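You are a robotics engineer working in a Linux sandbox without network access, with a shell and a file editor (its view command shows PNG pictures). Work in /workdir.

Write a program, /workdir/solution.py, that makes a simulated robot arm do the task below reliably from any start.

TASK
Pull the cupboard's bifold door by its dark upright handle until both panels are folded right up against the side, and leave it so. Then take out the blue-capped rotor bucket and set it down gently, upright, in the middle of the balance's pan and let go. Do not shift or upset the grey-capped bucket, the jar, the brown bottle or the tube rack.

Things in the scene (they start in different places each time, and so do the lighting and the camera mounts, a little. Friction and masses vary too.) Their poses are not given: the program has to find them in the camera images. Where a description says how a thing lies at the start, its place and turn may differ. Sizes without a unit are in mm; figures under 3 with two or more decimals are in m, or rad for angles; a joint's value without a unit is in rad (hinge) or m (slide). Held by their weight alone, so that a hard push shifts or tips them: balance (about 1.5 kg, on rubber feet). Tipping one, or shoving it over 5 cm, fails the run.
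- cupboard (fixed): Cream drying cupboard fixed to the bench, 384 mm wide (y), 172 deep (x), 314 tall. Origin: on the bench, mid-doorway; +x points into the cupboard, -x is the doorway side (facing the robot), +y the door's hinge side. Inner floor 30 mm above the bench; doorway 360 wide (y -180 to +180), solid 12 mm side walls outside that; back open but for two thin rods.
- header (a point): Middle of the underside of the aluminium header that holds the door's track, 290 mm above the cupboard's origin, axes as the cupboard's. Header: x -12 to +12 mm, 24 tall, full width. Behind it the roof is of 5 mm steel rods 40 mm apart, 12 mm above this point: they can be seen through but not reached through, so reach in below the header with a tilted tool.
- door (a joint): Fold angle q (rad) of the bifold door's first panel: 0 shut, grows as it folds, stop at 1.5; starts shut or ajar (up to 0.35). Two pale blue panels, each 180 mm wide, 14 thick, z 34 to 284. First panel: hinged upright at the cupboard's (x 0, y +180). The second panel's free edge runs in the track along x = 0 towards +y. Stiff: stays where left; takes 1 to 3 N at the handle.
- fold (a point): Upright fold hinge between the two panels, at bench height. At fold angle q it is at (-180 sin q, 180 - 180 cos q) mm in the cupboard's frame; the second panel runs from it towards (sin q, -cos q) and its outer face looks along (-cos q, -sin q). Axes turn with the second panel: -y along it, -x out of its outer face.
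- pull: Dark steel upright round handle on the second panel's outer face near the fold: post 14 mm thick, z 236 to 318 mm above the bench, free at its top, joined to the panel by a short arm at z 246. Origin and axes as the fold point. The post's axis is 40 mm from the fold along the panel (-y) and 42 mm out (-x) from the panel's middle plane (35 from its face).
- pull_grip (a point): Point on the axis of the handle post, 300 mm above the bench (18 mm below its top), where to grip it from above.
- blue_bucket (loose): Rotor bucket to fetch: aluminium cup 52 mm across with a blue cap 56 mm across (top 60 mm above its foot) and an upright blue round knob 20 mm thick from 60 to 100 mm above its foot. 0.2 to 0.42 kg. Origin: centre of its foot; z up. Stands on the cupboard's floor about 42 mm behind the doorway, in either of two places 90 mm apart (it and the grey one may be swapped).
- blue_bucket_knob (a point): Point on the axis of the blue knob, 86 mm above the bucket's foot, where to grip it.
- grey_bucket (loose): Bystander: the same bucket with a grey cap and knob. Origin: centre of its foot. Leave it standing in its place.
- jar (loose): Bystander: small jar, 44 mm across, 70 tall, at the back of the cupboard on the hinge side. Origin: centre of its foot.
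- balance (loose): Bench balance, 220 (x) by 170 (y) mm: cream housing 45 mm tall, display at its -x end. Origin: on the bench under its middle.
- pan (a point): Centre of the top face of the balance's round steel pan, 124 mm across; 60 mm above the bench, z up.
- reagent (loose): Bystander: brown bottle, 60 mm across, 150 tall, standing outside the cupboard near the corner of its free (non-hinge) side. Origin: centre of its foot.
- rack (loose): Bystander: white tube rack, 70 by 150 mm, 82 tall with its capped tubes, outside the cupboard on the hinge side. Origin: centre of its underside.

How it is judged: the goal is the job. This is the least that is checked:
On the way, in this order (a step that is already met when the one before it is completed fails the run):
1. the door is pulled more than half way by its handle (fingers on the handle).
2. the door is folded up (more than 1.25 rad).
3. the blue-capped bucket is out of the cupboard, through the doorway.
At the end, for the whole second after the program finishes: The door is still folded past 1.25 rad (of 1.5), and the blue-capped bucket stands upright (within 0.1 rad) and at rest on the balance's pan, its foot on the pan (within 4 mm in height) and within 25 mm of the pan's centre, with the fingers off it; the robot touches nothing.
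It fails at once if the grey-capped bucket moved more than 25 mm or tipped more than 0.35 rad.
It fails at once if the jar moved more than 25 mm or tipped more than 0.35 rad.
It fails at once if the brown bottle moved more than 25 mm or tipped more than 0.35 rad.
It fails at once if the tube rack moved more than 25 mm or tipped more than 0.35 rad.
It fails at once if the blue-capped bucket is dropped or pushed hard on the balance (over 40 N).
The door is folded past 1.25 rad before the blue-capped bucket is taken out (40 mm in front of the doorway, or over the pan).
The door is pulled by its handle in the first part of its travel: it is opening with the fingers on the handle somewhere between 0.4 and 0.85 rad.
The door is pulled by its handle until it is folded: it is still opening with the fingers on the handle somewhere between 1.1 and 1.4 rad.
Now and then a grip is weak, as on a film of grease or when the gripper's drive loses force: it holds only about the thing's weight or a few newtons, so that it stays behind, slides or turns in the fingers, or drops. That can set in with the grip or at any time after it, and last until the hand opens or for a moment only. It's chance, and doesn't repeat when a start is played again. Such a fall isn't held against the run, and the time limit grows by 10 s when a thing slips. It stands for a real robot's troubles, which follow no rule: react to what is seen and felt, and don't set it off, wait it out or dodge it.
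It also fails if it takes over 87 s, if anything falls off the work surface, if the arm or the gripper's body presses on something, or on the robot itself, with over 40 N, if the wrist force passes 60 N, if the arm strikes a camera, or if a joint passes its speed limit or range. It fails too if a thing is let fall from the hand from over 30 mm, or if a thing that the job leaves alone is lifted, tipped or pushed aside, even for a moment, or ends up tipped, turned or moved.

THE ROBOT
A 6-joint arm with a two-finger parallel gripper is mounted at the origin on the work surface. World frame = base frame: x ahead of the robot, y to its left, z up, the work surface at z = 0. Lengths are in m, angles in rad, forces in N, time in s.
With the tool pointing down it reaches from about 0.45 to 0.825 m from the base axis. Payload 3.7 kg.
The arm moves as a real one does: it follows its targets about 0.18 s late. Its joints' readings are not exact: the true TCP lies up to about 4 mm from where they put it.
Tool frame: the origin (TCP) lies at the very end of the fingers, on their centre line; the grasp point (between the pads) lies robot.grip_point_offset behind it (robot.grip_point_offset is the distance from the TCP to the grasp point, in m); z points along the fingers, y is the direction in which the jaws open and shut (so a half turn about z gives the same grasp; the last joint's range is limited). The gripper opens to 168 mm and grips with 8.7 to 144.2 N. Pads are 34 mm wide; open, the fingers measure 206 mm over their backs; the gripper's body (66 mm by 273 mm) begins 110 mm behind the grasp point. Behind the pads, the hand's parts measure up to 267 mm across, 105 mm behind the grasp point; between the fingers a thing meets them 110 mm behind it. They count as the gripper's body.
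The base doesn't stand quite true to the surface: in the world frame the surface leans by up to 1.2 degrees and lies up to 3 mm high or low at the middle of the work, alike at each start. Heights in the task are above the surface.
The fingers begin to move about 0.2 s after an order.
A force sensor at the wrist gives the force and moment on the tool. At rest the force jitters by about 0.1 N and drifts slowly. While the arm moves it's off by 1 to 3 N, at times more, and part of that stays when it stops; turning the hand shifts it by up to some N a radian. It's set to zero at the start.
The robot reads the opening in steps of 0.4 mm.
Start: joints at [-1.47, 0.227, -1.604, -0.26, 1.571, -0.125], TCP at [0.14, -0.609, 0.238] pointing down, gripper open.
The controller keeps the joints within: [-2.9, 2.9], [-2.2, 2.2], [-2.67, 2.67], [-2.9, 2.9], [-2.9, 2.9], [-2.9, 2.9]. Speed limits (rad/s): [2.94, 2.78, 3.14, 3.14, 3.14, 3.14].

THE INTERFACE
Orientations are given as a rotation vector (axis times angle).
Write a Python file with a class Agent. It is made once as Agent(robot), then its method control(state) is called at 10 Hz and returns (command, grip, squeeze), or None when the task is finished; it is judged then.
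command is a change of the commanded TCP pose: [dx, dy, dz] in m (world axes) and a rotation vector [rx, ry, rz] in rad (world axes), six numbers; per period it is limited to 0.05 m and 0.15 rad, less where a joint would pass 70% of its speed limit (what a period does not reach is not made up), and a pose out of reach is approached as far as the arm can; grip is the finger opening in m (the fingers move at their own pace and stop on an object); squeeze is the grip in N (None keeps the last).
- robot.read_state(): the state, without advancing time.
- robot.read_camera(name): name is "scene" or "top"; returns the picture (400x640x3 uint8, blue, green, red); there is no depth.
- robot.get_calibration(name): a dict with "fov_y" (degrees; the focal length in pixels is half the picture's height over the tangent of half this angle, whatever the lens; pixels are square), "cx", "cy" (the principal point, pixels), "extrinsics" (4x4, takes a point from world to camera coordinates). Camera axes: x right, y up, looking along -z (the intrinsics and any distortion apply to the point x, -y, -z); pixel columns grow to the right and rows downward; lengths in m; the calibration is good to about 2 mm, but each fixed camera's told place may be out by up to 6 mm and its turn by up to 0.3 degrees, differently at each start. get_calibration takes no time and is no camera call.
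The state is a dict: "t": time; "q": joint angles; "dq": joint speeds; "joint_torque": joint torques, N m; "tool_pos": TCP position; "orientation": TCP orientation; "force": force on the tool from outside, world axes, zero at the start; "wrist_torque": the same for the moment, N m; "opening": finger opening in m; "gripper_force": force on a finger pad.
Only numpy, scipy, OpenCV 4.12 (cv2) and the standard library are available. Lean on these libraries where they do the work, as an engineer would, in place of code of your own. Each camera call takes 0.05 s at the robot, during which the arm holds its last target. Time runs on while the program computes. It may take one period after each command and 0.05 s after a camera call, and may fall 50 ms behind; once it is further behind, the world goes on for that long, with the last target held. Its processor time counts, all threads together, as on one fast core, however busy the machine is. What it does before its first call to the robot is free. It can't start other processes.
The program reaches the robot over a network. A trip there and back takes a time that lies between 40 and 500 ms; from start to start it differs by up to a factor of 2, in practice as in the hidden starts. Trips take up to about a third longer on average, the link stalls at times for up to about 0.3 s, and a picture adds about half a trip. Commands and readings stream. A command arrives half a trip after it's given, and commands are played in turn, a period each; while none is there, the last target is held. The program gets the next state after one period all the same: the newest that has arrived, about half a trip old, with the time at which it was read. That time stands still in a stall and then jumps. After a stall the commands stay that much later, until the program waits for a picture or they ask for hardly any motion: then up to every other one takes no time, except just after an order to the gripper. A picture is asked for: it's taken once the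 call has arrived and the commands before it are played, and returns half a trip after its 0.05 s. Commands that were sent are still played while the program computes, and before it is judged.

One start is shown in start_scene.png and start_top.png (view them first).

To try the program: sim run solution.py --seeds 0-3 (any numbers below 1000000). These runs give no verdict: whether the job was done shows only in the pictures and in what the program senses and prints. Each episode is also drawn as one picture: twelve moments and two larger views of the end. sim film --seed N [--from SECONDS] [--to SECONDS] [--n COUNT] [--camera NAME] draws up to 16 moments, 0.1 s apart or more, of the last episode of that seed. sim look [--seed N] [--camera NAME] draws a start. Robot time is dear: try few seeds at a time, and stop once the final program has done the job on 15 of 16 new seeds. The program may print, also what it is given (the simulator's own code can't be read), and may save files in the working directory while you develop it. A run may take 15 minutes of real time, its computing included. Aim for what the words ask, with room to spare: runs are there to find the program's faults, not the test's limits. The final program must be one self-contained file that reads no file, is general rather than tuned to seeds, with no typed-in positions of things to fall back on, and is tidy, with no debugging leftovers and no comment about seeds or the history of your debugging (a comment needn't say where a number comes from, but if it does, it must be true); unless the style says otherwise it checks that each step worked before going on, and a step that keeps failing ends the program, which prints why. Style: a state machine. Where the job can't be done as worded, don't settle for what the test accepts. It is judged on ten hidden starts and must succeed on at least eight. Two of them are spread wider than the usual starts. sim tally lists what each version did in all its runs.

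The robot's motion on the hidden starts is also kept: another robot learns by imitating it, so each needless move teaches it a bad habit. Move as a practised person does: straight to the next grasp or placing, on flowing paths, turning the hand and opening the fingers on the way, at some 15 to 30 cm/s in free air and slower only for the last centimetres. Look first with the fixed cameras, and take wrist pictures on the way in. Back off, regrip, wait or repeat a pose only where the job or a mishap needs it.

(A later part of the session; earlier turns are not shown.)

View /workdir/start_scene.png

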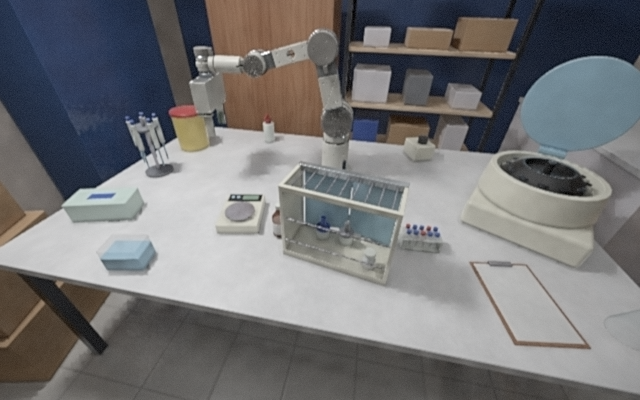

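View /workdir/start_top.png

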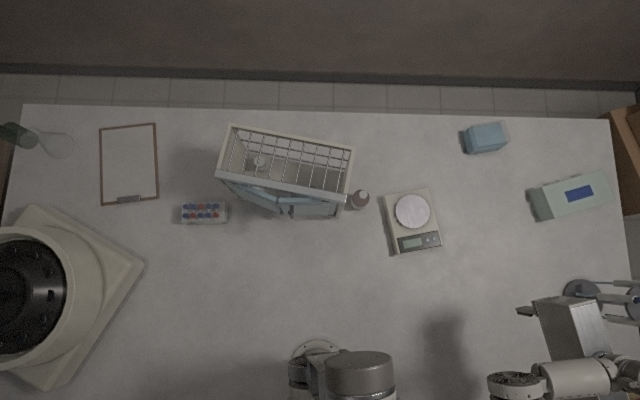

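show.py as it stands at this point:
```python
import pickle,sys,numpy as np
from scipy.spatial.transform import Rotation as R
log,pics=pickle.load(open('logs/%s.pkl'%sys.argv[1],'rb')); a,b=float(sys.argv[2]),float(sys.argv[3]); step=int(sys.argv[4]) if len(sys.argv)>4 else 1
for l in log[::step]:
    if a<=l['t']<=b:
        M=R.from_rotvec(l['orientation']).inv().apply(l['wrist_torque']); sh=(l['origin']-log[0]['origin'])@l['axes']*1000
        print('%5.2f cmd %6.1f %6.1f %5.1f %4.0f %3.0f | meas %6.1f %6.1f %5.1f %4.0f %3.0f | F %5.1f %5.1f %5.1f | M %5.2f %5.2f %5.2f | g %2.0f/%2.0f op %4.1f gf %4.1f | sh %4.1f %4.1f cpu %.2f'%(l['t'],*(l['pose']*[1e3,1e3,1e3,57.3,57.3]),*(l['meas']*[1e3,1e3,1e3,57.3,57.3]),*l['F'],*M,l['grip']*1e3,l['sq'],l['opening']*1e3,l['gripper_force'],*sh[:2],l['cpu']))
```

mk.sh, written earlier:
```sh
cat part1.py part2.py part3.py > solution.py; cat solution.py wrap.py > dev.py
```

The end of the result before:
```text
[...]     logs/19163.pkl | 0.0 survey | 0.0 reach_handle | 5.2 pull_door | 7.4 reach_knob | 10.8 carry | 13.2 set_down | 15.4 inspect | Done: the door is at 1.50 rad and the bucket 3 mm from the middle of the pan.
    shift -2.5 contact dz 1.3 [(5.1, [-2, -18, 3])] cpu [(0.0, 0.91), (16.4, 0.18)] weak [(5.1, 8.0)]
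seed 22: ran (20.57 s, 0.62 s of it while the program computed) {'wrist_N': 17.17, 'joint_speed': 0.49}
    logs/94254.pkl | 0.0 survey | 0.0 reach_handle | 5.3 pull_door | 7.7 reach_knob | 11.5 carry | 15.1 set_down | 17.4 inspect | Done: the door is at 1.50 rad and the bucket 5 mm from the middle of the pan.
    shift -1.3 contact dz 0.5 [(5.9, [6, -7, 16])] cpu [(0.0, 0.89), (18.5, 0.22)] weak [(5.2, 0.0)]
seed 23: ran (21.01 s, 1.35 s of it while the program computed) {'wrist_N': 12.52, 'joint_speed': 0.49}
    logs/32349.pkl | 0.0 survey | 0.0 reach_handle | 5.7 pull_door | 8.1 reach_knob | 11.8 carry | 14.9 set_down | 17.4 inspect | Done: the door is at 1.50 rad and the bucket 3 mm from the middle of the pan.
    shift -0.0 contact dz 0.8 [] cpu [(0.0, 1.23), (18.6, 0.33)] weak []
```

```bash
cd /workdir; python3 show.py 61330 5.4 8.3; echo; python3 show.py 96285 5.4 8.5
```

```text
 5.47 cmd  -86.5  -41.3 305.0    0   0 | meas  -86.5  -42.8 314.3   -0   0 | F  -0.2  -0.8  -1.1 | M -0.04 -0.03 -0.01 | g  0/14 op 46.0 gf  0.0 | sh  0.0  0.0 cpu 0.00
 5.56 cmd  -86.5  -41.3 305.0    0   0 | meas  -86.4  -42.5 310.1   -0   0 | F   0.9  -1.2  -0.3 | M -0.03 -0.03 -0.02 | g  0/14 op 43.4 gf  0.0 | sh  0.0  0.0 cpu 0.00
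 5.67 cmd  -86.5  -41.3 305.0    0   0 | meas  -86.3  -42.2 307.5   -0   0 | F   0.4  -1.2  -0.4 | M -0.05 -0.02 -0.02 | g  0/14 op 29.2 gf  0.0 | sh  0.0  0.0 cpu 0.00
 5.77 cmd  -89.5  -41.6 305.0    0   0 | meas  -85.2  -41.3 306.8   -0   0 | F  -9.4 -32.0  16.2 | M -8.13 -2.74  0.07 | g  0/14 op 14.2 gf 14.4 | sh -0.0 -4.5 cpu 0.00
 5.86 cmd  -97.2  -39.3 305.0    0   0 | meas  -84.8  -41.7 306.9   -0   0 | F  -8.2 -23.3  13.4 | M -6.10 -2.19  0.06 | g  0/14 op 13.8 gf 13.9 | sh -0.0 -4.5 cpu 0.01
 5.97 cmd -109.1  -32.8 305.0    0   0 | meas  -84.8  -41.7 306.9   -0   0 | F  -8.7 -24.8  13.9 | M -6.49 -2.27  0.06 | g  0/14 op 13.8 gf 13.9 | sh -0.0 -4.5 cpu 0.07
 6.07 cmd -120.9  -22.3 305.0    0   0 | meas  -84.7  -41.7 306.8   -0   0 | F  -8.7 -24.9  14.6 | M -6.50 -2.27  0.06 | g  0/14 op 13.8 gf 13.9 | sh -0.0 -4.5 cpu 0.08
 6.17 cmd -129.9   -9.3 305.0    0   0 | meas  -85.2  -41.8 306.8   -0   0 | F  -1.0 -13.9  12.5 | M -3.59 -0.31  0.05 | g  0/14 op 13.8 gf 13.9 | sh -0.0 -4.5 cpu 0.08
 6.27 cmd -136.7    5.1 305.0    0   0 | meas  -88.6  -41.0 306.8   -0   0 | F   4.7  -2.3   4.1 | M -0.47  1.08 -0.16 | g  0/14 op 13.8 gf 14.0 | sh -0.0 -4.5 cpu 0.06
 6.37 cmd -141.5   20.1 305.0    0   0 | meas  -95.5  -38.5 306.8   -0   0 | F   6.2  -0.2   2.3 | M  0.57  1.69 -0.17 | g  0/14 op 13.8 gf 14.0 | sh -0.0 -4.5 cpu 0.05
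 6.47 cmd -144.9   35.6 305.0    0   0 | meas -105.7  -33.1 306.8   -0   0 | F   4.5  -3.8   1.8 | M -0.70  1.22 -0.21 | g  0/14 op 13.8 gf 14.0 | sh -0.0 -4.5 cpu 0.09
 6.57 cmd -146.9   51.3 305.0    0   0 | meas -116.5  -24.2 306.9   -0   0 | F   3.2  -5.6  -0.8 | M -0.99  0.86 -0.21 | g  0/14 op 13.8 gf 14.0 | sh -0.0 -4.5 cpu 0.07
 6.67 cmd -147.8   67.2 305.0    0   0 | meas -125.8  -11.9 307.0   -0   0 | F   3.6  -5.1  -0.4 | M -0.89  0.76 -0.21 | g  0/14 op 13.8 gf 14.0 | sh -0.0 -4.5 cpu 0.07
 6.76 cmd -147.7   82.8 305.0    0   0 | meas -132.9    0.7 307.0    0   0 | F   2.5  -3.9   2.6 | M -0.83  0.78 -0.23 | g  0/14 op 13.8 gf 14.0 | sh -0.0 -4.5 cpu 0.04
 6.87 cmd -147.0   96.0 305.0    0   0 | meas -139.1   16.7 306.9    0   0 | F   3.2  -4.4   2.6 | M -0.81  0.71 -0.22 | g  0/14 op 13.8 gf 14.0 | sh -0.0 -4.5 cpu 0.01
 6.97 cmd -146.0  106.3 305.0    0   0 | meas -142.8   32.0 306.9    0   0 | F   2.5  -5.0   3.7 | M -0.80  0.69 -0.21 | g  0/14 op 13.8 gf 14.0 | sh -0.0 -4.5 cpu 0.08
 7.07 cmd -145.1  113.5 305.0    0   0 | meas -145.2   47.7 306.8    0   0 | F   1.6  -4.6   3.8 | M -0.83  0.68 -0.23 | g  0/14 op 13.8 gf 14.0 | sh -0.0 -4.5 cpu 0.05
 7.17 cmd -144.6  117.3 305.0    0   0 | meas -146.3   63.7 306.8    0   0 | F   2.3  -2.9   6.4 | M -0.76  0.59 -0.22 | g  0/14 op 13.8 gf 14.0 | sh -0.0 -4.5 cpu 0.05
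 7.27 cmd -144.3  119.4 305.0    0   0 | meas -146.5   79.0 306.6    0   0 | F   2.2  -3.7   9.1 | M -0.67  0.68 -0.23 | g  0/14 op 13.8 gf 14.0 | sh -0.0 -4.5 cpu 0.02
 7.37 cmd -144.3  119.4 305.0    0   0 | meas -146.1   92.5 306.5    0   0 | F   3.7  -2.8   8.2 | M -0.61  0.77 -0.23 | g  0/14 op 13.8 gf 14.0 | sh -0.0 -4.5 cpu 0.00
 7.47 cmd -144.3  119.4 305.0    0   0 | meas -145.3  103.2 306.4    0   0 | F   4.0  -1.8  11.0 | M -0.57  0.78 -0.21 | g  0/14 op 13.8 gf 14.0 | sh -0.0 -4.5 cpu 0.00
 7.57 cmd -144.3  119.4 305.0    0   0 | meas -144.6  110.9 306.3    0   0 | F   3.7  -3.0  10.7 | M -0.56  0.82 -0.20 | g  0/14 op 13.8 gf 14.0 | sh -0.0 -4.5 cpu 0.00
 7.67 cmd -144.3  119.4 305.0    0   0 | meas -144.0  115.7 306.2    0   0 | F   3.4  -3.3  10.3 | M -0.59  0.82 -0.21 | g  0/14 op 13.8 gf 14.0 | sh -0.0 -4.5 cpu 0.00
 7.77 cmd -144.3  119.4 305.0    0   0 | meas -143.7  118.1 306.2    0   0 | F   3.4  -3.0   9.4 | M -0.58  0.72 -0.21 | g  0/14 op 13.8 gf 14.0 | sh -0.0 -4.5 cpu 0.00
 7.87 cmd -144.3  119.4 305.0    0   0 | meas -143.6  119.0 306.2    0   0 | F   3.0  -3.3   8.1 | M -0.64  0.70 -0.22 | g 46/14 op 13.8 gf 14.0 | sh -0.0 -4.5 cpu 0.00
 7.97 cmd -144.3  119.4 305.0    0   0 | meas -143.6  119.1 306.2    0   0 | F   2.7  -3.5   7.0 | M -0.62  0.64 -0.21 | g 46/14 op 13.8 gf 14.0 | sh -0.0 -4.5 cpu 0.00
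 8.07 cmd -144.2  119.6 307.7    0   0 | meas -143.6  119.2 306.2    0   0 | F   2.3  -3.4   6.8 | M -0.65  0.57 -0.23 | g 46/14 op 13.8 gf 14.0 | sh -0.0 -4.5 cpu 0.00
 8.17 cmd -143.9  120.3 315.4    0   0 | meas -143.6  119.2 306.2    0   0 | F   2.3  -3.4   6.9 | M -0.63  0.56 -0.23 | g 46/14 op 13.8 gf 14.0 | sh -0.0 -4.5 cpu 0.00
 8.27 cmd -143.5  120.9 328.4    0   0 | meas -143.8  119.3 306.0    0   0 | F   0.0  -1.1   0.9 | M -0.05 -0.04 -0.01 | g 46/14 op 17.2 gf  0.0 | sh -0.0 -4.5 cpu 0.00

 5.44 cmd  -61.0  -43.7 305.0    0   0 | meas  -61.5  -45.0 325.6   -0   0 | F  -0.4   0.5  -0.7 | M -0.03 -0.00  0.01 | g  0/14 op 46.0 gf  0.0 | sh  0.0  0.0 cpu 0.00
 5.53 cmd  -61.0  -43.7 305.0    0   0 | meas  -61.2  -44.7 317.8   -0   0 | F  -0.8   0.6  -1.3 | M -0.05 -0.02 -0.02 | g  0/14 op 46.0 gf  0.0 | sh  0.0  0.0 cpu 0.00
 5.62 cmd  -61.0  -43.7 305.0    0   0 | meas  -61.0  -44.6 312.3   -0   0 | F  -0.8  -0.2  -1.5 | M -0.04 -0.01 -0.01 | g  0/14 op 46.0 gf  0.0 | sh  0.0  0.0 cpu 0.00
 5.73 cmd  -61.0  -43.7 305.0    0   0 | meas  -60.9  -44.4 308.5   -0   0 | F   0.0   0.2  -1.0 | M -0.04 -0.01  0.00 | g  0/14 op 35.2 gf  0.0 | sh  0.0  0.0 cpu 0.00
 5.84 cmd  -63.6  -44.5 305.0    0   0 | meas  -60.5  -43.7 307.0   -0   0 | F   0.1 -21.3   8.0 | M -5.81  0.27  0.12 | g  0/14 op 19.1 gf 10.1 | sh  0.0 -1.5 cpu 0.00
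 5.92 cmd  -71.3  -44.9 305.0    0   0 | meas  -59.4  -46.2 307.0   -0   0 | F  -0.6 -15.7   4.9 | M -4.51  0.18  0.09 | g  0/14 op 13.8 gf 12.8 | sh  0.0 -1.5 cpu 0.02
 6.03 cmd  -84.1  -43.5 305.0    0   0 | meas  -59.3  -46.1 307.0   -0   0 | F   0.4 -17.3   5.2 | M -4.71  0.30  0.10 | g  0/14 op 13.8 gf 14.0 | sh  0.0 -1.5 cpu 0.07
 6.12 cmd  -98.7  -38.4 305.0    0   0 | meas  -59.2  -46.1 307.0   -0   0 | F   0.4 -17.5   5.4 | M -4.79  0.33  0.13 | g  0/14 op 13.8 gf 14.0 | sh  0.0 -1.5 cpu 0.09
 6.23 cmd -111.6  -29.7 305.0    0   0 | meas  -59.2  -46.2 306.9   -0   0 | F   1.4 -14.4   9.1 | M -3.97  0.59  0.09 | g  0/14 op 13.8 gf 14.0 | sh  0.0 -1.5 cpu 0.07
 6.33 cmd -122.0  -18.3 305.0    0   0 | meas  -60.5  -46.4 306.9   -0   0 | F   4.5 -10.8   8.6 | M -2.88  1.23 -0.03 | g  0/14 op 13.8 gf 14.0 | sh  0.0 -1.5 cpu 0.05
 6.43 cmd -130.2   -5.1 305.0    0   0 | meas  -65.5  -47.0 306.9   -0   0 | F   5.5  -8.4   9.9 | M -2.34  1.34 -0.10 | g  0/14 op 13.8 gf 14.0 | sh  0.0 -1.5 cpu 0.11
 6.53 cmd -136.4    9.1 305.0    0   0 | meas  -74.1  -47.1 307.0   -0   0 | F   3.4 -12.1   9.9 | M -3.65  1.04 -0.04 | g  0/14 op 13.8 gf 14.0 | sh  0.0 -1.5 cpu 0.09
 6.63 cmd -141.0   23.9 305.0    0   0 | meas  -87.6  -44.7 307.0   -0   0 | F  -1.1 -20.0   7.7 | M -5.32 -0.28  0.04 | g  0/14 op 13.8 gf 14.0 | sh  0.0 -1.5 cpu 0.07
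 6.73 cmd -144.4   39.1 305.0    0   0 | meas -100.8  -38.9 307.0   -0   1 | F -10.3 -25.0  10.4 | M -7.04 -2.82  0.15 | g  0/14 op 13.8 gf 13.9 | sh  0.0 -1.5 cpu 0.04
 6.84 cmd -146.9   54.4 305.0    0   0 | meas -113.6  -28.4 306.9   -0   0 | F -20.5 -24.9  12.7 | M -6.94 -5.41  0.17 | g  0/14 op 13.8 gf 13.7 | sh  0.0 -1.5 cpu 0.01
 6.92 cmd -148.3   69.9 305.0    0   0 | meas -122.4  -16.7 306.7   -0   0 | F -21.6 -17.3  14.4 | M -4.74 -5.50  0.09 | g  0/14 op 13.8 gf 13.9 | sh  0.0 -1.5 cpu 0.07
 7.03 cmd -148.2   85.0 305.0    0   0 | meas -131.1   -0.4 306.9    0   0 | F   2.1  -2.4  -0.5 | M -0.79  0.60 -0.19 | g  0/14 op 13.8 gf 14.0 | sh  0.0 -1.5 cpu 0.05
 7.14 cmd -147.4   97.7 305.0    0   0 | meas -137.0   15.3 306.8    0   0 | F   1.8  -2.1   3.8 | M -0.78  0.67 -0.17 | g  0/14 op 13.8 gf 14.0 | sh  0.0 -1.5 cpu 0.04
 7.23 cmd -146.5  107.5 305.0    0   0 | meas -140.8   28.9 306.8    0   0 | F   2.8  -3.5   2.4 | M -0.73  0.74 -0.18 | g  0/14 op 13.8 gf 14.0 | sh  0.0 -1.5 cpu 0.03
 7.33 cmd -145.6  114.4 305.0    0   0 | meas -143.7   42.9 306.8    0   0 | F   4.9  -2.4   1.3 | M -0.60  1.39 -0.16 | g  0/14 op 13.8 gf 14.0 | sh  0.0 -1.5 cpu 0.00
 7.44 cmd -145.1  117.9 305.0    0   0 | meas -145.9   60.6 306.8    0   0 | F   5.5  -2.0   2.8 | M -0.63  1.76 -0.15 | g  0/14 op 13.8 gf 14.0 | sh  0.0 -1.5 cpu 0.00
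 7.53 cmd -144.8  120.2 305.0    0   0 | meas -146.6   74.4 306.7    0   0 | F   4.4  -2.3   4.4 | M -0.65  1.28 -0.17 | g  0/14 op 13.8 gf 14.0 | sh  0.0 -1.5 cpu 0.00
 7.63 cmd -144.8  120.2 305.0    0   0 | meas -146.5   88.3 306.7    0   0 | F   4.1  -1.9   6.2 | M -0.65  0.98 -0.17 | g  0/14 op 13.8 gf 14.0 | sh  0.0 -1.5 cpu 0.00
 7.72 cmd -144.8  120.2 305.0    0   0 | meas -145.9   98.9 306.6    0   0 | F   3.1  -1.7   7.6 | M -0.56  0.99 -0.15 | g  0/14 op 13.8 gf 14.0 | sh  0.0 -1.5 cpu 0.00
 7.84 cmd -144.8  120.2 305.0    0   0 | meas -145.0  109.0 306.5    0   0 | F   3.4  -2.0   8.7 | M -0.54  1.01 -0.16 | g  0/14 op 13.8 gf 14.0 | sh  0.0 -1.5 cpu 0.00
 7.94 cmd -144.8  120.2 305.0    0   0 | meas -144.4  114.4 306.5    0   0 | F   2.9  -1.9   7.6 | M -0.58  1.03 -0.15 | g  0/14 op 13.8 gf 14.0 | sh  0.0 -1.5 cpu 0.00
 8.04 cmd -144.8  120.2 305.0    0   0 | meas -144.0  117.5 306.5    0   0 | F   2.5  -1.6   8.0 | M -0.55  0.86 -0.17 | g  0/14 op 13.8 gf 14.0 | sh  0.0 -1.5 cpu 0.00
 8.13 cmd -144.8  120.2 305.0    0   0 | meas -143.9  118.7 306.5    0   0 | F   2.8  -1.8   7.1 | M -0.59  0.90 -0.17 | g 46/14 op 13.8 gf 14.0 | sh  0.0 -1.5 cpu 0.00
 8.24 cmd -144.8  120.2 305.0    0   0 | meas -143.8  118.8 306.4    0   0 | F  -2.6  -8.2   8.4 | M -2.38 -0.50 -0.07 | g 46/14 op 13.8 gf 14.0 | sh  0.0 -1.5 cpu 0.00
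 8.34 cmd -144.7  120.3 307.7    0   0 | meas -143.8  118.8 306.4    0   0 | F  -2.7  -8.6   7.7 | M -2.42 -0.50 -0.07 | g 46/14 op 13.8 gf 14.0 | sh  0.0 -1.5 cpu 0.00
 8.44 cmd -144.3  120.9 315.6    0   0 | meas -143.8  118.8 306.4    0   0 | F  -2.6  -8.6   7.2 | M -2.44 -0.52 -0.08 | g 46/14 op 13.8 gf 14.0 | sh  0.0 -1.5 cpu 0.00
```

```bash
cd /workdir && cat mk.sh && wc -l part*.py wrap.py && cat part1.py
```

```bash
cd /workdir && cat part2.py
```

```bash
cd /workdir && cat part3.py; cat wrap.py pk.py show.py
```

```text
cat part1.py part2.py part3.py > solution.py; cat solution.py wrap.py > dev.py
  507 part1.py
  358 part2.py
  342 part3.py
   22 wrap.py
 1229 total
"""Fold the cupboard's bifold door open, then put the blue-capped bucket on the balance.

Both fixed cameras are registered on the cupboard's edges, and everything else is found, planned
and moved in the cupboard's frame (bench at z = 0).  A hand pose is (x, y, z, yaw, tilt) of the
grasp point: the jaws stay level, and the fingers lean by `tilt` from straight down towards the
heading `yaw`.  Units are m, rad, N and s.
"""
from collections import Counter, deque, namedtuple

import cv2
import numpy as np
from scipy.interpolate import BSpline
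from scipy.ndimage import maximum_filter
from scipy.optimize import least_squares, minimize
from scipy.spatial.transform import Rotation

cv2.setNumThreads(1)

# Sizes of the things.
FLOOR, PAN_TOP, PAN_RADIUS = 0.030, 0.060, 0.062
FRONT, BACK, INNER, OUTER, RIM = -0.012, 0.160, 0.180, 0.192, 0.311
HEADER_LOW, HEADER_TOP = 0.290, 0.314
PANEL, DOOR_STOP = 0.180, 1.5
POST_THICK, KNOB_THICK = 0.014, 0.020
BUCKET_RADIUS, BUCKET_DEPTH, BUCKET_SPACING = 0.028, 0.042, 0.090

# Sizes of the arm.
SHOULDER, SIDE_STEP, UPPER_ARM, FOREARM, WRIST_LINK, WRIST_TO_GRASP = (
    0.3096, 0.078, 0.3346, 0.3257, 0.2302, 0.3019)
JOINT_SPEEDS = np.array([2.94, 2.78, 3.14, 3.14, 3.14, 3.14])

CAMERAS = ("top", "scene")
PERIOD = 0.1
UP = np.array([0.0, 0.0, 1.0])


class Failure(Exception):
    """The job cannot go on; the message says why."""


# ------------------------------------------------------------------------------------ geometry

def turn_z(angle):
    c, s = np.cos(angle), np.sin(angle)
    return np.array([[c, -s, 0], [s, c, 0], [0, 0, 1]])


def heading(angle):
    return np.array([np.cos(angle), np.sin(angle), 0.0])


def wrap(angle):
    return (angle + np.pi) % (2 * np.pi) - np.pi


def line(start, end, step):
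    return np.linspace(start, end, int(np.linalg.norm(np.subtract(end, start)) / step) + 2)


def circle(centre, axis, radius, count=16):
    across = np.cross(axis, [0.6, 0.8, 0.0] if abs(axis[2]) > 0.5 else UP)
    across /= np.linalg.norm(across)
    angle = np.arange(count)[:, None] * 2 * np.pi / count
    return centre + radius * (np.cos(angle) * across + np.sin(angle) * np.cross(axis, across))


def cylinder(foot, axis, radius, low, high):
    ring = circle(foot, axis, radius)
    return np.vstack([ring + low * axis, ring + high * axis])


CORNERS = np.array([[x, y, z] for x in (-1, 1) for y in (-1, 1) for z in (-1, 1)])


class Box(namedtuple("Box", "centre half axes radius", defaults=(np.eye(3), 0.0))):
    """A box whose upright edges are rounded outwards by `radius`; a cylinder is a thin one."""

    @classmethod
    def between(cls, low, high):
        return cls(np.add(low, high) / 2, np.abs(np.subtract(high, low)) / 2)

    @classmethod
    def column(cls, place, radius, low, high):
        return cls(np.array([place[0], place[1], (low + high) / 2]),
                   np.array([0, 0, (high - low) / 2]), np.eye(3), radius)

    def corners(self):
        return self.centre + (CORNERS * (self.half + [self.radius, self.radius, 0])) @ self.axes.T

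    def distance(self, points):
        """Signed distance of points from the surface."""
        d = np.abs((points - self.centre) @ self.axes) - self.half
        return corner_distance(corner_distance(d[..., 0], d[..., 1]) - self.radius, d[..., 2])

    def hides(self, points, eye):
        start, ray = (points - self.centre) @ self.axes, (eye - points) @ self.axes + 1e-12
        half = self.half + np.array([self.radius, self.radius, 0]) - 3e-4
        a, b = (-half - start) / ray, (half - start) / ray
        return np.maximum(a, b).min(-1) > np.maximum(np.minimum(a, b).max(-1), 0)


def corner_distance(a, b):
    return np.sqrt(np.maximum(a, 0) ** 2 + np.maximum(b, 0) ** 2) + np.minimum(np.maximum(a, b), 0)


HEADER = Box.between((FRONT, -OUTER, HEADER_LOW), (-FRONT, OUTER, HEADER_TOP))
WALLS = [Box.between((FRONT, s * INNER, 0), (BACK, s * OUTER, RIM)) for s in (-1, 1)]
PLINTH = Box.between((FRONT, -INNER, 0), (BACK, INNER, FLOOR))
BACK_BAR = Box.between((0.147, -INNER, 0.293), (BACK, INNER, RIM))
BACK_RODS = [Box.between((0.150, -INNER, z - 0.005), (0.158, INNER, z + 0.005)) for z in (0.08, 0.18)]
CARCASS = [HEADER, *WALLS, PLINTH, BACK_BAR]


def handle_place(fold):
    """Foot point of the handle post's axis at a fold angle (or an array of them)."""
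    s, c = np.sin(fold), np.cos(fold)
    return np.stack([-0.140 * s - 0.042 * c, PANEL - 0.220 * c - 0.042 * s, 0 * s], -1)


def door_panels(fold):
    s, c = np.sin(fold), np.cos(fold)
    half = np.array([0.007, PANEL / 2, 0.125])
    return [Box(np.array([-PANEL / 2 * s, PANEL * (1 - along * c), 0.159]), half, turn_z(turn))
            for along, turn in ((0.5, -fold), (1.5, fold))]


def balance_housing(pan, yaw):
    return Box(np.r_[pan[:2], 0.0225] - 0.038 * heading(yaw), np.array([0.110, 0.085, 0.0225]), turn_z(yaw))


def in_cupboard(place):
    return FRONT < place[0] < BACK and abs(place[1]) < INNER


# -------------------------------------------------------------------------------------- vision

class Camera(namedtuple("Camera", "matrix rotation eye")):
    """A pinhole camera in OpenCV's convention."""

    @classmethod
    def from_calibration(cls, calibration, height):
        focal = height / 2 / np.tan(np.radians(calibration["fov_y"]) / 2)
        matrix = np.array([[focal, 0, calibration["cx"]], [0, focal, calibration["cy"]], [0, 0, 1]])
        pose = np.diag([1, -1, -1]) @ np.asarray(calibration["extrinsics"])[:3]
        return cls(matrix, pose[:, :3], -pose[:, :3].T @ pose[:, 3])

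    def nudged(self, shift, turn):
        return Camera(self.matrix, self.rotation @ cv2.Rodrigues(turn)[0], self.eye + shift)

    def in_frame(self, axes, origin):
        return Camera(self.matrix, self.rotation @ axes, (self.eye - origin) @ axes)

    def project(self, points):
        pixels = (points - self.eye) @ (self.matrix @ self.rotation).T
        return pixels[..., :2] / pixels[..., 2:]

    def back_project(self, pixels, height):
        rays = np.insert(np.asarray(pixels, float), 2, 1, -1) @ np.linalg.inv(self.matrix).T @ self.rotation
        return self.eye + rays * (height - self.eye[2]) / rays[..., 2:]

    def sees(self, points, boxes):
        return ~np.any([box.hides(points, self.eye) for box in boxes], 0)

    def plan_view(self, image, corner, axes, step, size):
        """The picture as it falls on a level plane, `step` metres to a pixel."""
        plane = np.column_stack([axes[:, 0] * step, axes[:, 1] * step, corner - self.eye])
        return cv2.warpPerspective(image, self.matrix @ self.rotation @ plane, size,
                                   flags=cv2.INTER_LINEAR | cv2.WARP_INVERSE_MAP,
                                   borderMode=cv2.BORDER_REPLICATE)


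View = namedtuple("View", "camera image")


def lab(image):
    return cv2.cvtColor(np.float32(image) / 255, cv2.COLOR_BGR2Lab) * np.float32([1, 1.5, 1.5])


def colour_ratio(image, weights):
    """A mix of blue, green and red as a share of the brightness."""
    image = np.float32(image) + 8
    return image @ np.float32(weights) / image.mean(2)


def sample(image, pixels):
    return cv2.remap(image, np.float32(pixels), None, cv2.INTER_CUBIC, borderMode=cv2.BORDER_REPLICATE)


def gradients(image):
    return cv2.Sobel(image, -1, 1, 0, scale=1 / 8), cv2.Sobel(image, -1, 0, 1, scale=1 / 8)


def project_edges(camera, points, directions):
    """Pixels of points on edges, with the edges' unit tangents and normals in the picture."""
    pixels = camera.project(points)
    tangent = camera.project(points + 0.01 * directions) - pixels
    tangent /= np.linalg.norm(tangent, axis=1, keepdims=True)
    return pixels, tangent, tangent[:, ::-1] * [1, -1]


class Patch:
    """A part of a view, on which the outlines of convex shapes can be drawn."""
    ZOOM = 4

    def __init__(self, view, points, border):
        pixels = view.camera.project(points)
        size = np.array(view.image.shape[1::-1])
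        self.camera = view.camera
        self.low = np.clip(pixels.min(0) - border, 0, size - 2).astype(int)
        high = np.clip(pixels.max(0) + border, self.low + 2, size).astype(int)
        self.image = view.image[self.low[1]:high[1], self.low[0]:high[0]]
        self.pixels = np.stack(np.meshgrid(*map(np.arange, self.low, high)), -1)

    def cover(self, shapes):
        """Share of each pixel covered by the shapes, which are given as point clouds."""
        rows, columns = self.image.shape[:2]
        canvas = np.zeros((rows * self.ZOOM, columns * self.ZOOM), np.uint8)
        for shape in shapes:
            pixels = (self.camera.project(shape) - self.low + 0.5) * self.ZOOM - 0.5
            cv2.fillConvexPoly(canvas, cv2.convexHull(np.int32(pixels * 16)), 255, cv2.LINE_8, 4)
        return np.float32(cv2.resize(canvas, (columns, rows), interpolation=cv2.INTER_AREA)) / 255


def cupboard_edges():
    """Points along the cupboard's plain edges, and the edges' directions there."""
    edges = [((x, -y, z), (x, y, z)) for x, y, z in (
        (BACK, OUTER, RIM), (0.147, INNER, RIM), (BACK, INNER, 0.293), (BACK, OUTER, 0),
        (FRONT, OUTER, HEADER_TOP), (-FRONT, OUTER, HEADER_TOP))]
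    for inner, outer in ((INNER, OUTER), (-INNER, -OUTER)):
        edges += [((-FRONT, outer, RIM), (BACK, outer, RIM)), ((-FRONT, inner, RIM), (0.147, inner, RIM)),
                  ((BACK, outer, 0), (BACK, outer, RIM)), ((FRONT, outer, 0), (FRONT, outer, HEADER_LOW)),
                  ((BACK, inner, FLOOR), (BACK, inner, 0.293)), ((FRONT, outer, 0), (BACK, outer, 0))]
    runs = [line(*edge, 0.01) for edge in edges]
    return np.vstack([run[1:-1] for run in runs]), np.vstack([np.diff(run, axis=0)[1:] for run in runs])


EDGE_POINTS, EDGE_STEPS = cupboard_edges()


def search_rim(view):
    """Rough (x, y, yaw) of the cupboard in the world, by matching the lines of its top rim."""
    step, size, middle = 0.003, (230, 340), np.array([0.66, 0.0, RIM])
    across, along = np.zeros((2, 129, 58), np.float32)
    across[:, [0, 8, 53, 57]] = 1
    along[[0, 4, 124, 128], 8:] = 2
    image = cv2.GaussianBlur(lab(view.image), (0, 0), 0.7)
    found = []
    for yaw in np.arange(-0.6, 0.61, 0.03):
        axes = turn_z(yaw)
        corner = middle - axes[:, :2] @ size * step / 2
        gx, gy = (np.sqrt(np.einsum("ijk,ijk->ij", g, g))
                  for g in gradients(view.camera.plan_view(image, corner, axes, step, size)))
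        score = (cv2.matchTemplate(np.clip(gx - gy, 0, 2), across, cv2.TM_CCORR)
                 + cv2.matchTemplate(np.clip(gy - gx, 0, 2), along, cv2.TM_CCORR))
        _, best, _, (column, row) = cv2.minMaxLoc(score)
        found.append((best, *(corner + axes[:, :2] @ [column + 4, row + 64] * step)[:2], yaw))
    return np.array(max(found)[1:])


def match_edges(camera, image, reach):
    """Nearest picture edge to each of the cupboard's edge points: pixel, normal and weight."""
    pixels, tangent, normal = project_edges(camera, EDGE_POINTS, EDGE_STEPS)
    offsets = np.arange(-reach - 0.75, reach + 0.76, 0.25)
    scan = pixels[:, None] + offsets[:, None] * normal[:, None]
    profile = np.mean([sample(image, scan + k * tangent[:, None]) for k in (-1, 0, 1)], 0)
    slope = np.linalg.norm(profile[:, 4:] - profile[:, :-4], axis=2)
    before, here, after, offsets = slope[:, :-2], slope[:, 1:-1], slope[:, 2:], offsets[3:-3]
    merit = (here >= np.maximum(before, after)) * np.minimum(here, 6) * np.exp(-0.5 * (offsets / reach) ** 2)
    peak = np.arange(len(pixels)), merit.argmax(1)
    offset = offsets[peak[1]] + 0.125 * (before - after)[peak] / np.minimum((before + after - 2 * here)[peak], -1e-6)
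    weight = (merit[peak] > 0) * np.clip((here[peak] - 1.2) / 2, 0, 1) * camera.sees(EDGE_POINTS, CARCASS)
    return pixels + np.clip(offset, -reach, reach)[:, None] * normal, normal, weight


def find_cupboard(views):
    """The cupboard's axes and origin in the world, and both cameras in the cupboard's frame.

    The fit also frees the bench's lean and height and the cameras' mounts, each held to its
    expected spread, so that the errors of the two calibrations average out.
    """
    spread = np.r_[0.012, 0.012, 0.003, ([0.003] * 3 + [0.002] * 3) * 2]
    images = [lab(view.image) for view in views]

    def unpack(x):
        slack = x[3:] * spread
        axes = cv2.Rodrigues(np.r_[slack[:2], 0])[0] @ turn_z(x[2])
        origin = np.array([x[0], x[1], slack[2] + slack[0] * x[1]])
        return axes, origin, [view.camera.nudged(mount[:3], mount[3:]).in_frame(axes, origin)
                              for view, mount in zip(views, slack[3:].reshape(2, 6))]

    def misfit(camera, match):
        pixels, normal, weight = match
        return np.einsum("ij,ij->i", camera.project(EDGE_POINTS) - pixels, normal) * weight

    def fit_alone(index, place):
        def camera_at(p):
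            return views[index].camera.in_frame(turn_z(p[2]), np.r_[p[:2], 0])
        for reach in (3, 3, 2, 2):
            match = match_edges(camera_at(place), images[index], reach)
            place = least_squares(lambda p: misfit(camera_at(p), match), place,
                                  loss="cauchy", f_scale=0.7, max_nfev=6).x
        return place, match

    def softened(error):
        return error / (1 + (error / 0.4) ** 2) ** 0.25

    def residuals(x):
        return np.concatenate([*(softened(misfit(*pair)) for pair in zip(unpack(x)[2], matches)), x[3:]])

    places, matches = zip(*(fit_alone(index, search_rim(view)) for index, view in enumerate(views)))
    if np.abs((places[0] - places[1]) * [1, 1, 0.3]).max() > 0.04:
        return None
    x = np.r_[places[0], np.zeros(15)]
    for reach in (2, 1.5, 1.5):
        x = least_squares(residuals, x, x_scale="jac", max_nfev=6).x
        matches = [match_edges(camera, image, reach) for camera, image in zip(unpack(x)[2], images)]
    for camera, match in zip(unpack(x)[2], matches):
        if np.sum((match[2] > 0.5) & (np.abs(misfit(camera, match)) < 0.6)) < 100:
            return None
    return unpack(x)


def find_fold(views, arm=(), low=0.0):
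    """The door's fold angle: roughly from its pale blue outline and dark handle, then from its edges."""
    sweep = np.vstack([box.corners() for fold in (0, 0.7, DOOR_STOP) for box in door_panels(fold)])
    top, scene = (Patch(view, sweep, 16) for view in views)
    blue = colour_ratio(top.image, [0.5, 0.5, -1])
    blue -= np.median(blue)
    blue = np.clip(blue / max(np.percentile(blue, 97), 0.08), 0, 1) - 0.5
    blue *= 1 - top.cover([box.corners() for box in (HEADER, *arm)])
    dark = cv2.morphologyEx(np.log(np.float32(scene.image).mean(2) + 8), cv2.MORPH_BLACKHAT, np.ones((9, 9)))
    dark = (np.clip(dark, 0, 0.8) - 0.3) * (1 - scene.cover([np.vstack([box.corners() for box in CARCASS])]))

    def likeness(fold):
        post = cylinder(handle_place(fold), UP, POST_THICK / 2, 0.26, 0.318)
        return (np.sum(blue * top.cover([box.corners() for box in door_panels(fold)]))
                + 12 * np.sum(dark * scene.cover([post])))

    rough = max(np.linspace(low, DOOR_STOP, int((DOOR_STOP - low) / 0.03) + 2), key=likeness)
    if likeness(rough) < 10:
        return None

    tints = [lab(view.image) @ np.float32([0, -1, -0.7]) for view in views]
    frame = [box._replace(half=box.half + 0.005) for box in (HEADER, *WALLS, BACK_BAR)]
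    grey = np.float32(views[1].image).mean(2) + 4

    def post_tip(fold):
        """How clearly a dark stripe ends where the scene camera should see the top of the post."""
        tip, up, side = project_edges(scene.camera, handle_place(fold)[None] + 0.320 * UP, UP)
        rows = sample(grey, tip + np.multiply.outer([-1.5, -0.5, 0.5, 1.5], up) + np.outer([-3, -0.5, 0.5, 3], side))
        stripe = 1 - (rows[:, 1] + rows[:, 2]) / (rows[:, 0] + rows[:, 3])
        return stripe @ [1, 1, -1, -1]

    def sharpness(fold):
        """How steeply the door's tint falls off across the far top and near bottom edge of each panel."""
        total, panels = 0, door_panels(fold)
        for (camera, _), tint in zip(views, tints):
            for panel in panels:
                near = np.sign((camera.eye - panel.centre) @ panel.axes[:, 0])
                shares = np.array([(-near * z, y, z) for z in (-1, 1) for y in np.linspace(-0.9, 0.9, 20)])
                points = panel.centre + shares * panel.half @ panel.axes.T
                pixels, _, normal = project_edges(camera, points, panel.axes[:, 1])
                normal *= np.sign(np.sum(normal * (camera.project(panel.centre) - pixels), 1))[:, None]
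                inside, outside = sample(tint, np.array([pixels + normal, pixels - normal]))
                total += np.sum((inside - outside) * camera.sees(points, [*frame, *panels, *arm]))
        return total

    return max(np.clip(rough + np.arange(-0.04, 0.11, 0.008), 0, DOOR_STOP),
               key=lambda fold: sharpness(fold) + 80 * post_tip(fold))


def find_balance(view):
    """Centre of the pan and the balance's yaw: a ring of the pan's size with a dark display beside it."""
    step, size, corner = 0.003, (320, 300), np.array([-0.65, -0.95, PAN_TOP])
    colours = cv2.GaussianBlur(lab(view.image), (0, 0), 0.7)
    gx, gy = gradients(view.camera.plan_view(colours, corner, np.eye(3), step, size))
    slant = np.sum((gx + 1j * gy) ** 2, 2)
    slant /= np.abs(slant) + 1
    ring = np.add.outer(1j * np.arange(-24, 25), np.arange(-24, 25)) + 1e-6
    ring = (ring / np.abs(ring)) ** 2 * np.exp(-0.5 * (np.abs(ring) - PAN_RADIUS / step) ** 2)
    ring /= np.abs(ring).sum()
    score = sum(cv2.filter2D(np.float32(part(slant)), -1, np.float32(part(ring))) for part in (np.real, np.imag))
    peaks = np.argwhere((score == maximum_filter(score, 15)) & (score > 0.2))

    def strip(xs, low, high):
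        return np.vstack([line((x, low, -0.015), (x, high, -0.015), 0.008) for x in xs])

    display, screen = strip((-0.130, -0.111, -0.092), -0.068, 0.068), strip((-0.117, -0.105), 0, 0.05)
    housing = strip((-0.074,), -0.07, 0.07)
    yaws = np.arange(-np.pi, np.pi, 0.04)
    turns = np.array([turn_z(yaw).T for yaw in yaws])
    grey, green = np.float32(view.image).mean(2) + 4, colour_ratio(view.image, [0, 1, -1])
    found = []
    for row, column in peaks:
        pan = corner + [column * step, row * step, 0]
        dark, light, glow, tint = (sample(image, view.camera.project(pan + points @ turns)).mean(1)
                                   for image, points in ((grey, display), (grey, housing),
                                                         (green, screen), (green, housing)))
        likeness = np.minimum(1 - dark / light, 4 * (glow - tint))
        if likeness.max() > 0.12:
            found.append((score[row, column] ** 2 * likeness.max(), *pan[:2], yaws[likeness.argmax()]))
    if not found:
        return None

    def outline(grow):
        x, y = 0.026 + grow, 0.074 + grow
        return np.vstack([circle(np.zeros(3), UP, PAN_RADIUS + grow, 48), strip((-0.111 - x, -0.111 + x), -0.06, 0.06),
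                          *(np.linspace((-0.128, s * y, -0.015), (-0.094, s * y, -0.015), 10) for s in (-1, 1))])

    def sharpness(x):
        pixels = view.camera.project(np.r_[x[:2], PAN_TOP] + sides @ turn_z(x[2]).T)
        return np.sqrt(np.linalg.norm(np.subtract(*sample(colours, pixels)), axis=1)).mean()

    sides = np.array([outline(-0.003), outline(0.003)])
    x = polish(sharpness, np.array(max(found)[1:]), [0.004, 0.004, 0.04])[1]
    return np.r_[x[:2], PAN_TOP], x[2]


def find_bottle(view, balance):
    """Foot of the brown bottle: the place round the cupboard's free corner that looks most brown."""
    places = np.mgrid[-0.16:0.16:0.005, -0.38:-0.22:0.005, 0:1].reshape(3, -1).T
    places = places[balance.distance(places) > 0.03]
    points = places[:, None] + np.vstack([circle(z * UP, UP, 0.021, 8) for z in (0.09, 0.11)])
    brown = sample(colour_ratio(view.image, [0.4, -1.4, 1]), view.camera.project(points))
    score = np.mean(np.clip(brown - np.median(brown), 0, 0.2) * view.camera.sees(points, CARCASS), 1)
    return places[score.argmax()] if score.max() > 0.008 else None


class Bucket(namedtuple("Bucket", "foot axis")):
    @property
    def upright(self):
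        return self.axis[2] > 0.9

    def hull(self):
        return np.vstack([circle(self.foot + height * self.axis, self.axis, radius, 12)
                          for height, radius in ((0, 0.026), (0.056, BUCKET_RADIUS))])

    def blue_parts(self):
        return [cylinder(self.foot, self.axis, BUCKET_RADIUS, 0.048, 0.060),
                cylinder(self.foot, self.axis, KNOB_THICK / 2, 0.060, 0.100)]


def blueness(image):
    """High on the bucket's deep blue, near zero on greys and on the door's pale blue."""
    return colour_ratio(image, [1, -1.5, 0.5])


class BlueMatch:
    """Scores how well a bucket near a given point explains the deep blue in the views."""

    def __init__(self, views, near, screens):
        self.patches = []
        for view in views:
            patch = Patch(view, near + CORNERS * 0.045, 4)
            blue = blueness(patch.image)
            clear = patch.camera.sees(patch.camera.back_project(patch.pixels, near[2] + 0.005), screens)
            self.patches.append((patch, blue - np.median(blue), np.float32(clear)))

    def __call__(self, bucket):
        shapes, total = bucket.blue_parts(), 0.0
        for patch, blue, clear in self.patches:
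            model = cv2.GaussianBlur(patch.cover(shapes), (0, 0), 1.0)
            overlap, energy = np.sum(clear * model * blue), np.sum(clear * model * model) + 1e-6
            level = np.clip(overlap / energy, 0.07, 1.2)
            total += (2 * overlap - level * energy) * np.sqrt(level)
        return total


def polish(score, start, steps):
    """The best score near `start`, and where it is."""
    simplex = start + np.vstack([np.zeros(len(steps)), np.diag(steps)])
    result = minimize(lambda x: -score(x), start, method="Nelder-Mead",
                      options=dict(initial_simplex=simplex, maxfev=25 * len(steps)))
    return -result.fun, result.x


def find_bucket(views, screens, support_height, near, reach, least_score, may_lie):
    """The blue bucket within `reach` of `near`, standing or (if `may_lie`) on its side."""
    found = []
    for camera, image in views:
        blue = cv2.GaussianBlur(blueness(image), (0, 0), 3)
        peaks = np.argwhere((blue == maximum_filter(blue, 15)) & (blue > np.median(blue) + 0.035))
        peaks = peaks[np.argsort(-blue[tuple(peaks.T)])][:, ::-1]
        places = camera.back_project(peaks, 0.08)[:, :2]
        for peak in peaks[(np.linalg.norm(places - near[:2], axis=1) < reach) & (places[:, 1] < INNER)][:2]:
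            base = support_height(camera.back_project(peak, 0.09))
            cap = camera.back_project(peak, base + 0.06)
            match = BlueMatch(views, cap, screens)

            def standing(x):
                return Bucket(np.r_[x, support_height(x)], UP)

            def lying(x):
                axis = heading(x[2])
                return Bucket(np.r_[x[:2], support_height(x) + BUCKET_RADIUS] - 0.06 * axis, axis)

            score, x = polish(lambda x: match(standing(x)), cap[:2], [0.006, 0.006])
            found.append((score, standing(x)))
            if may_lie:
                cap = camera.back_project(peak, base + BUCKET_RADIUS)
                match = BlueMatch(views, cap, screens)
                start = max((np.r_[cap[:2], a] for a in np.arange(12) * np.pi / 6), key=lambda x: match(lying(x)))
                score, x = polish(lambda x: match(lying(x)), start, [0.006, 0.006, 0.2])
                found.append((0.9 * score, lying(x)))
    score, bucket = max(found, key=lambda entry: entry[0], default=(0, None))
    return bucket if score > least_score else None
```

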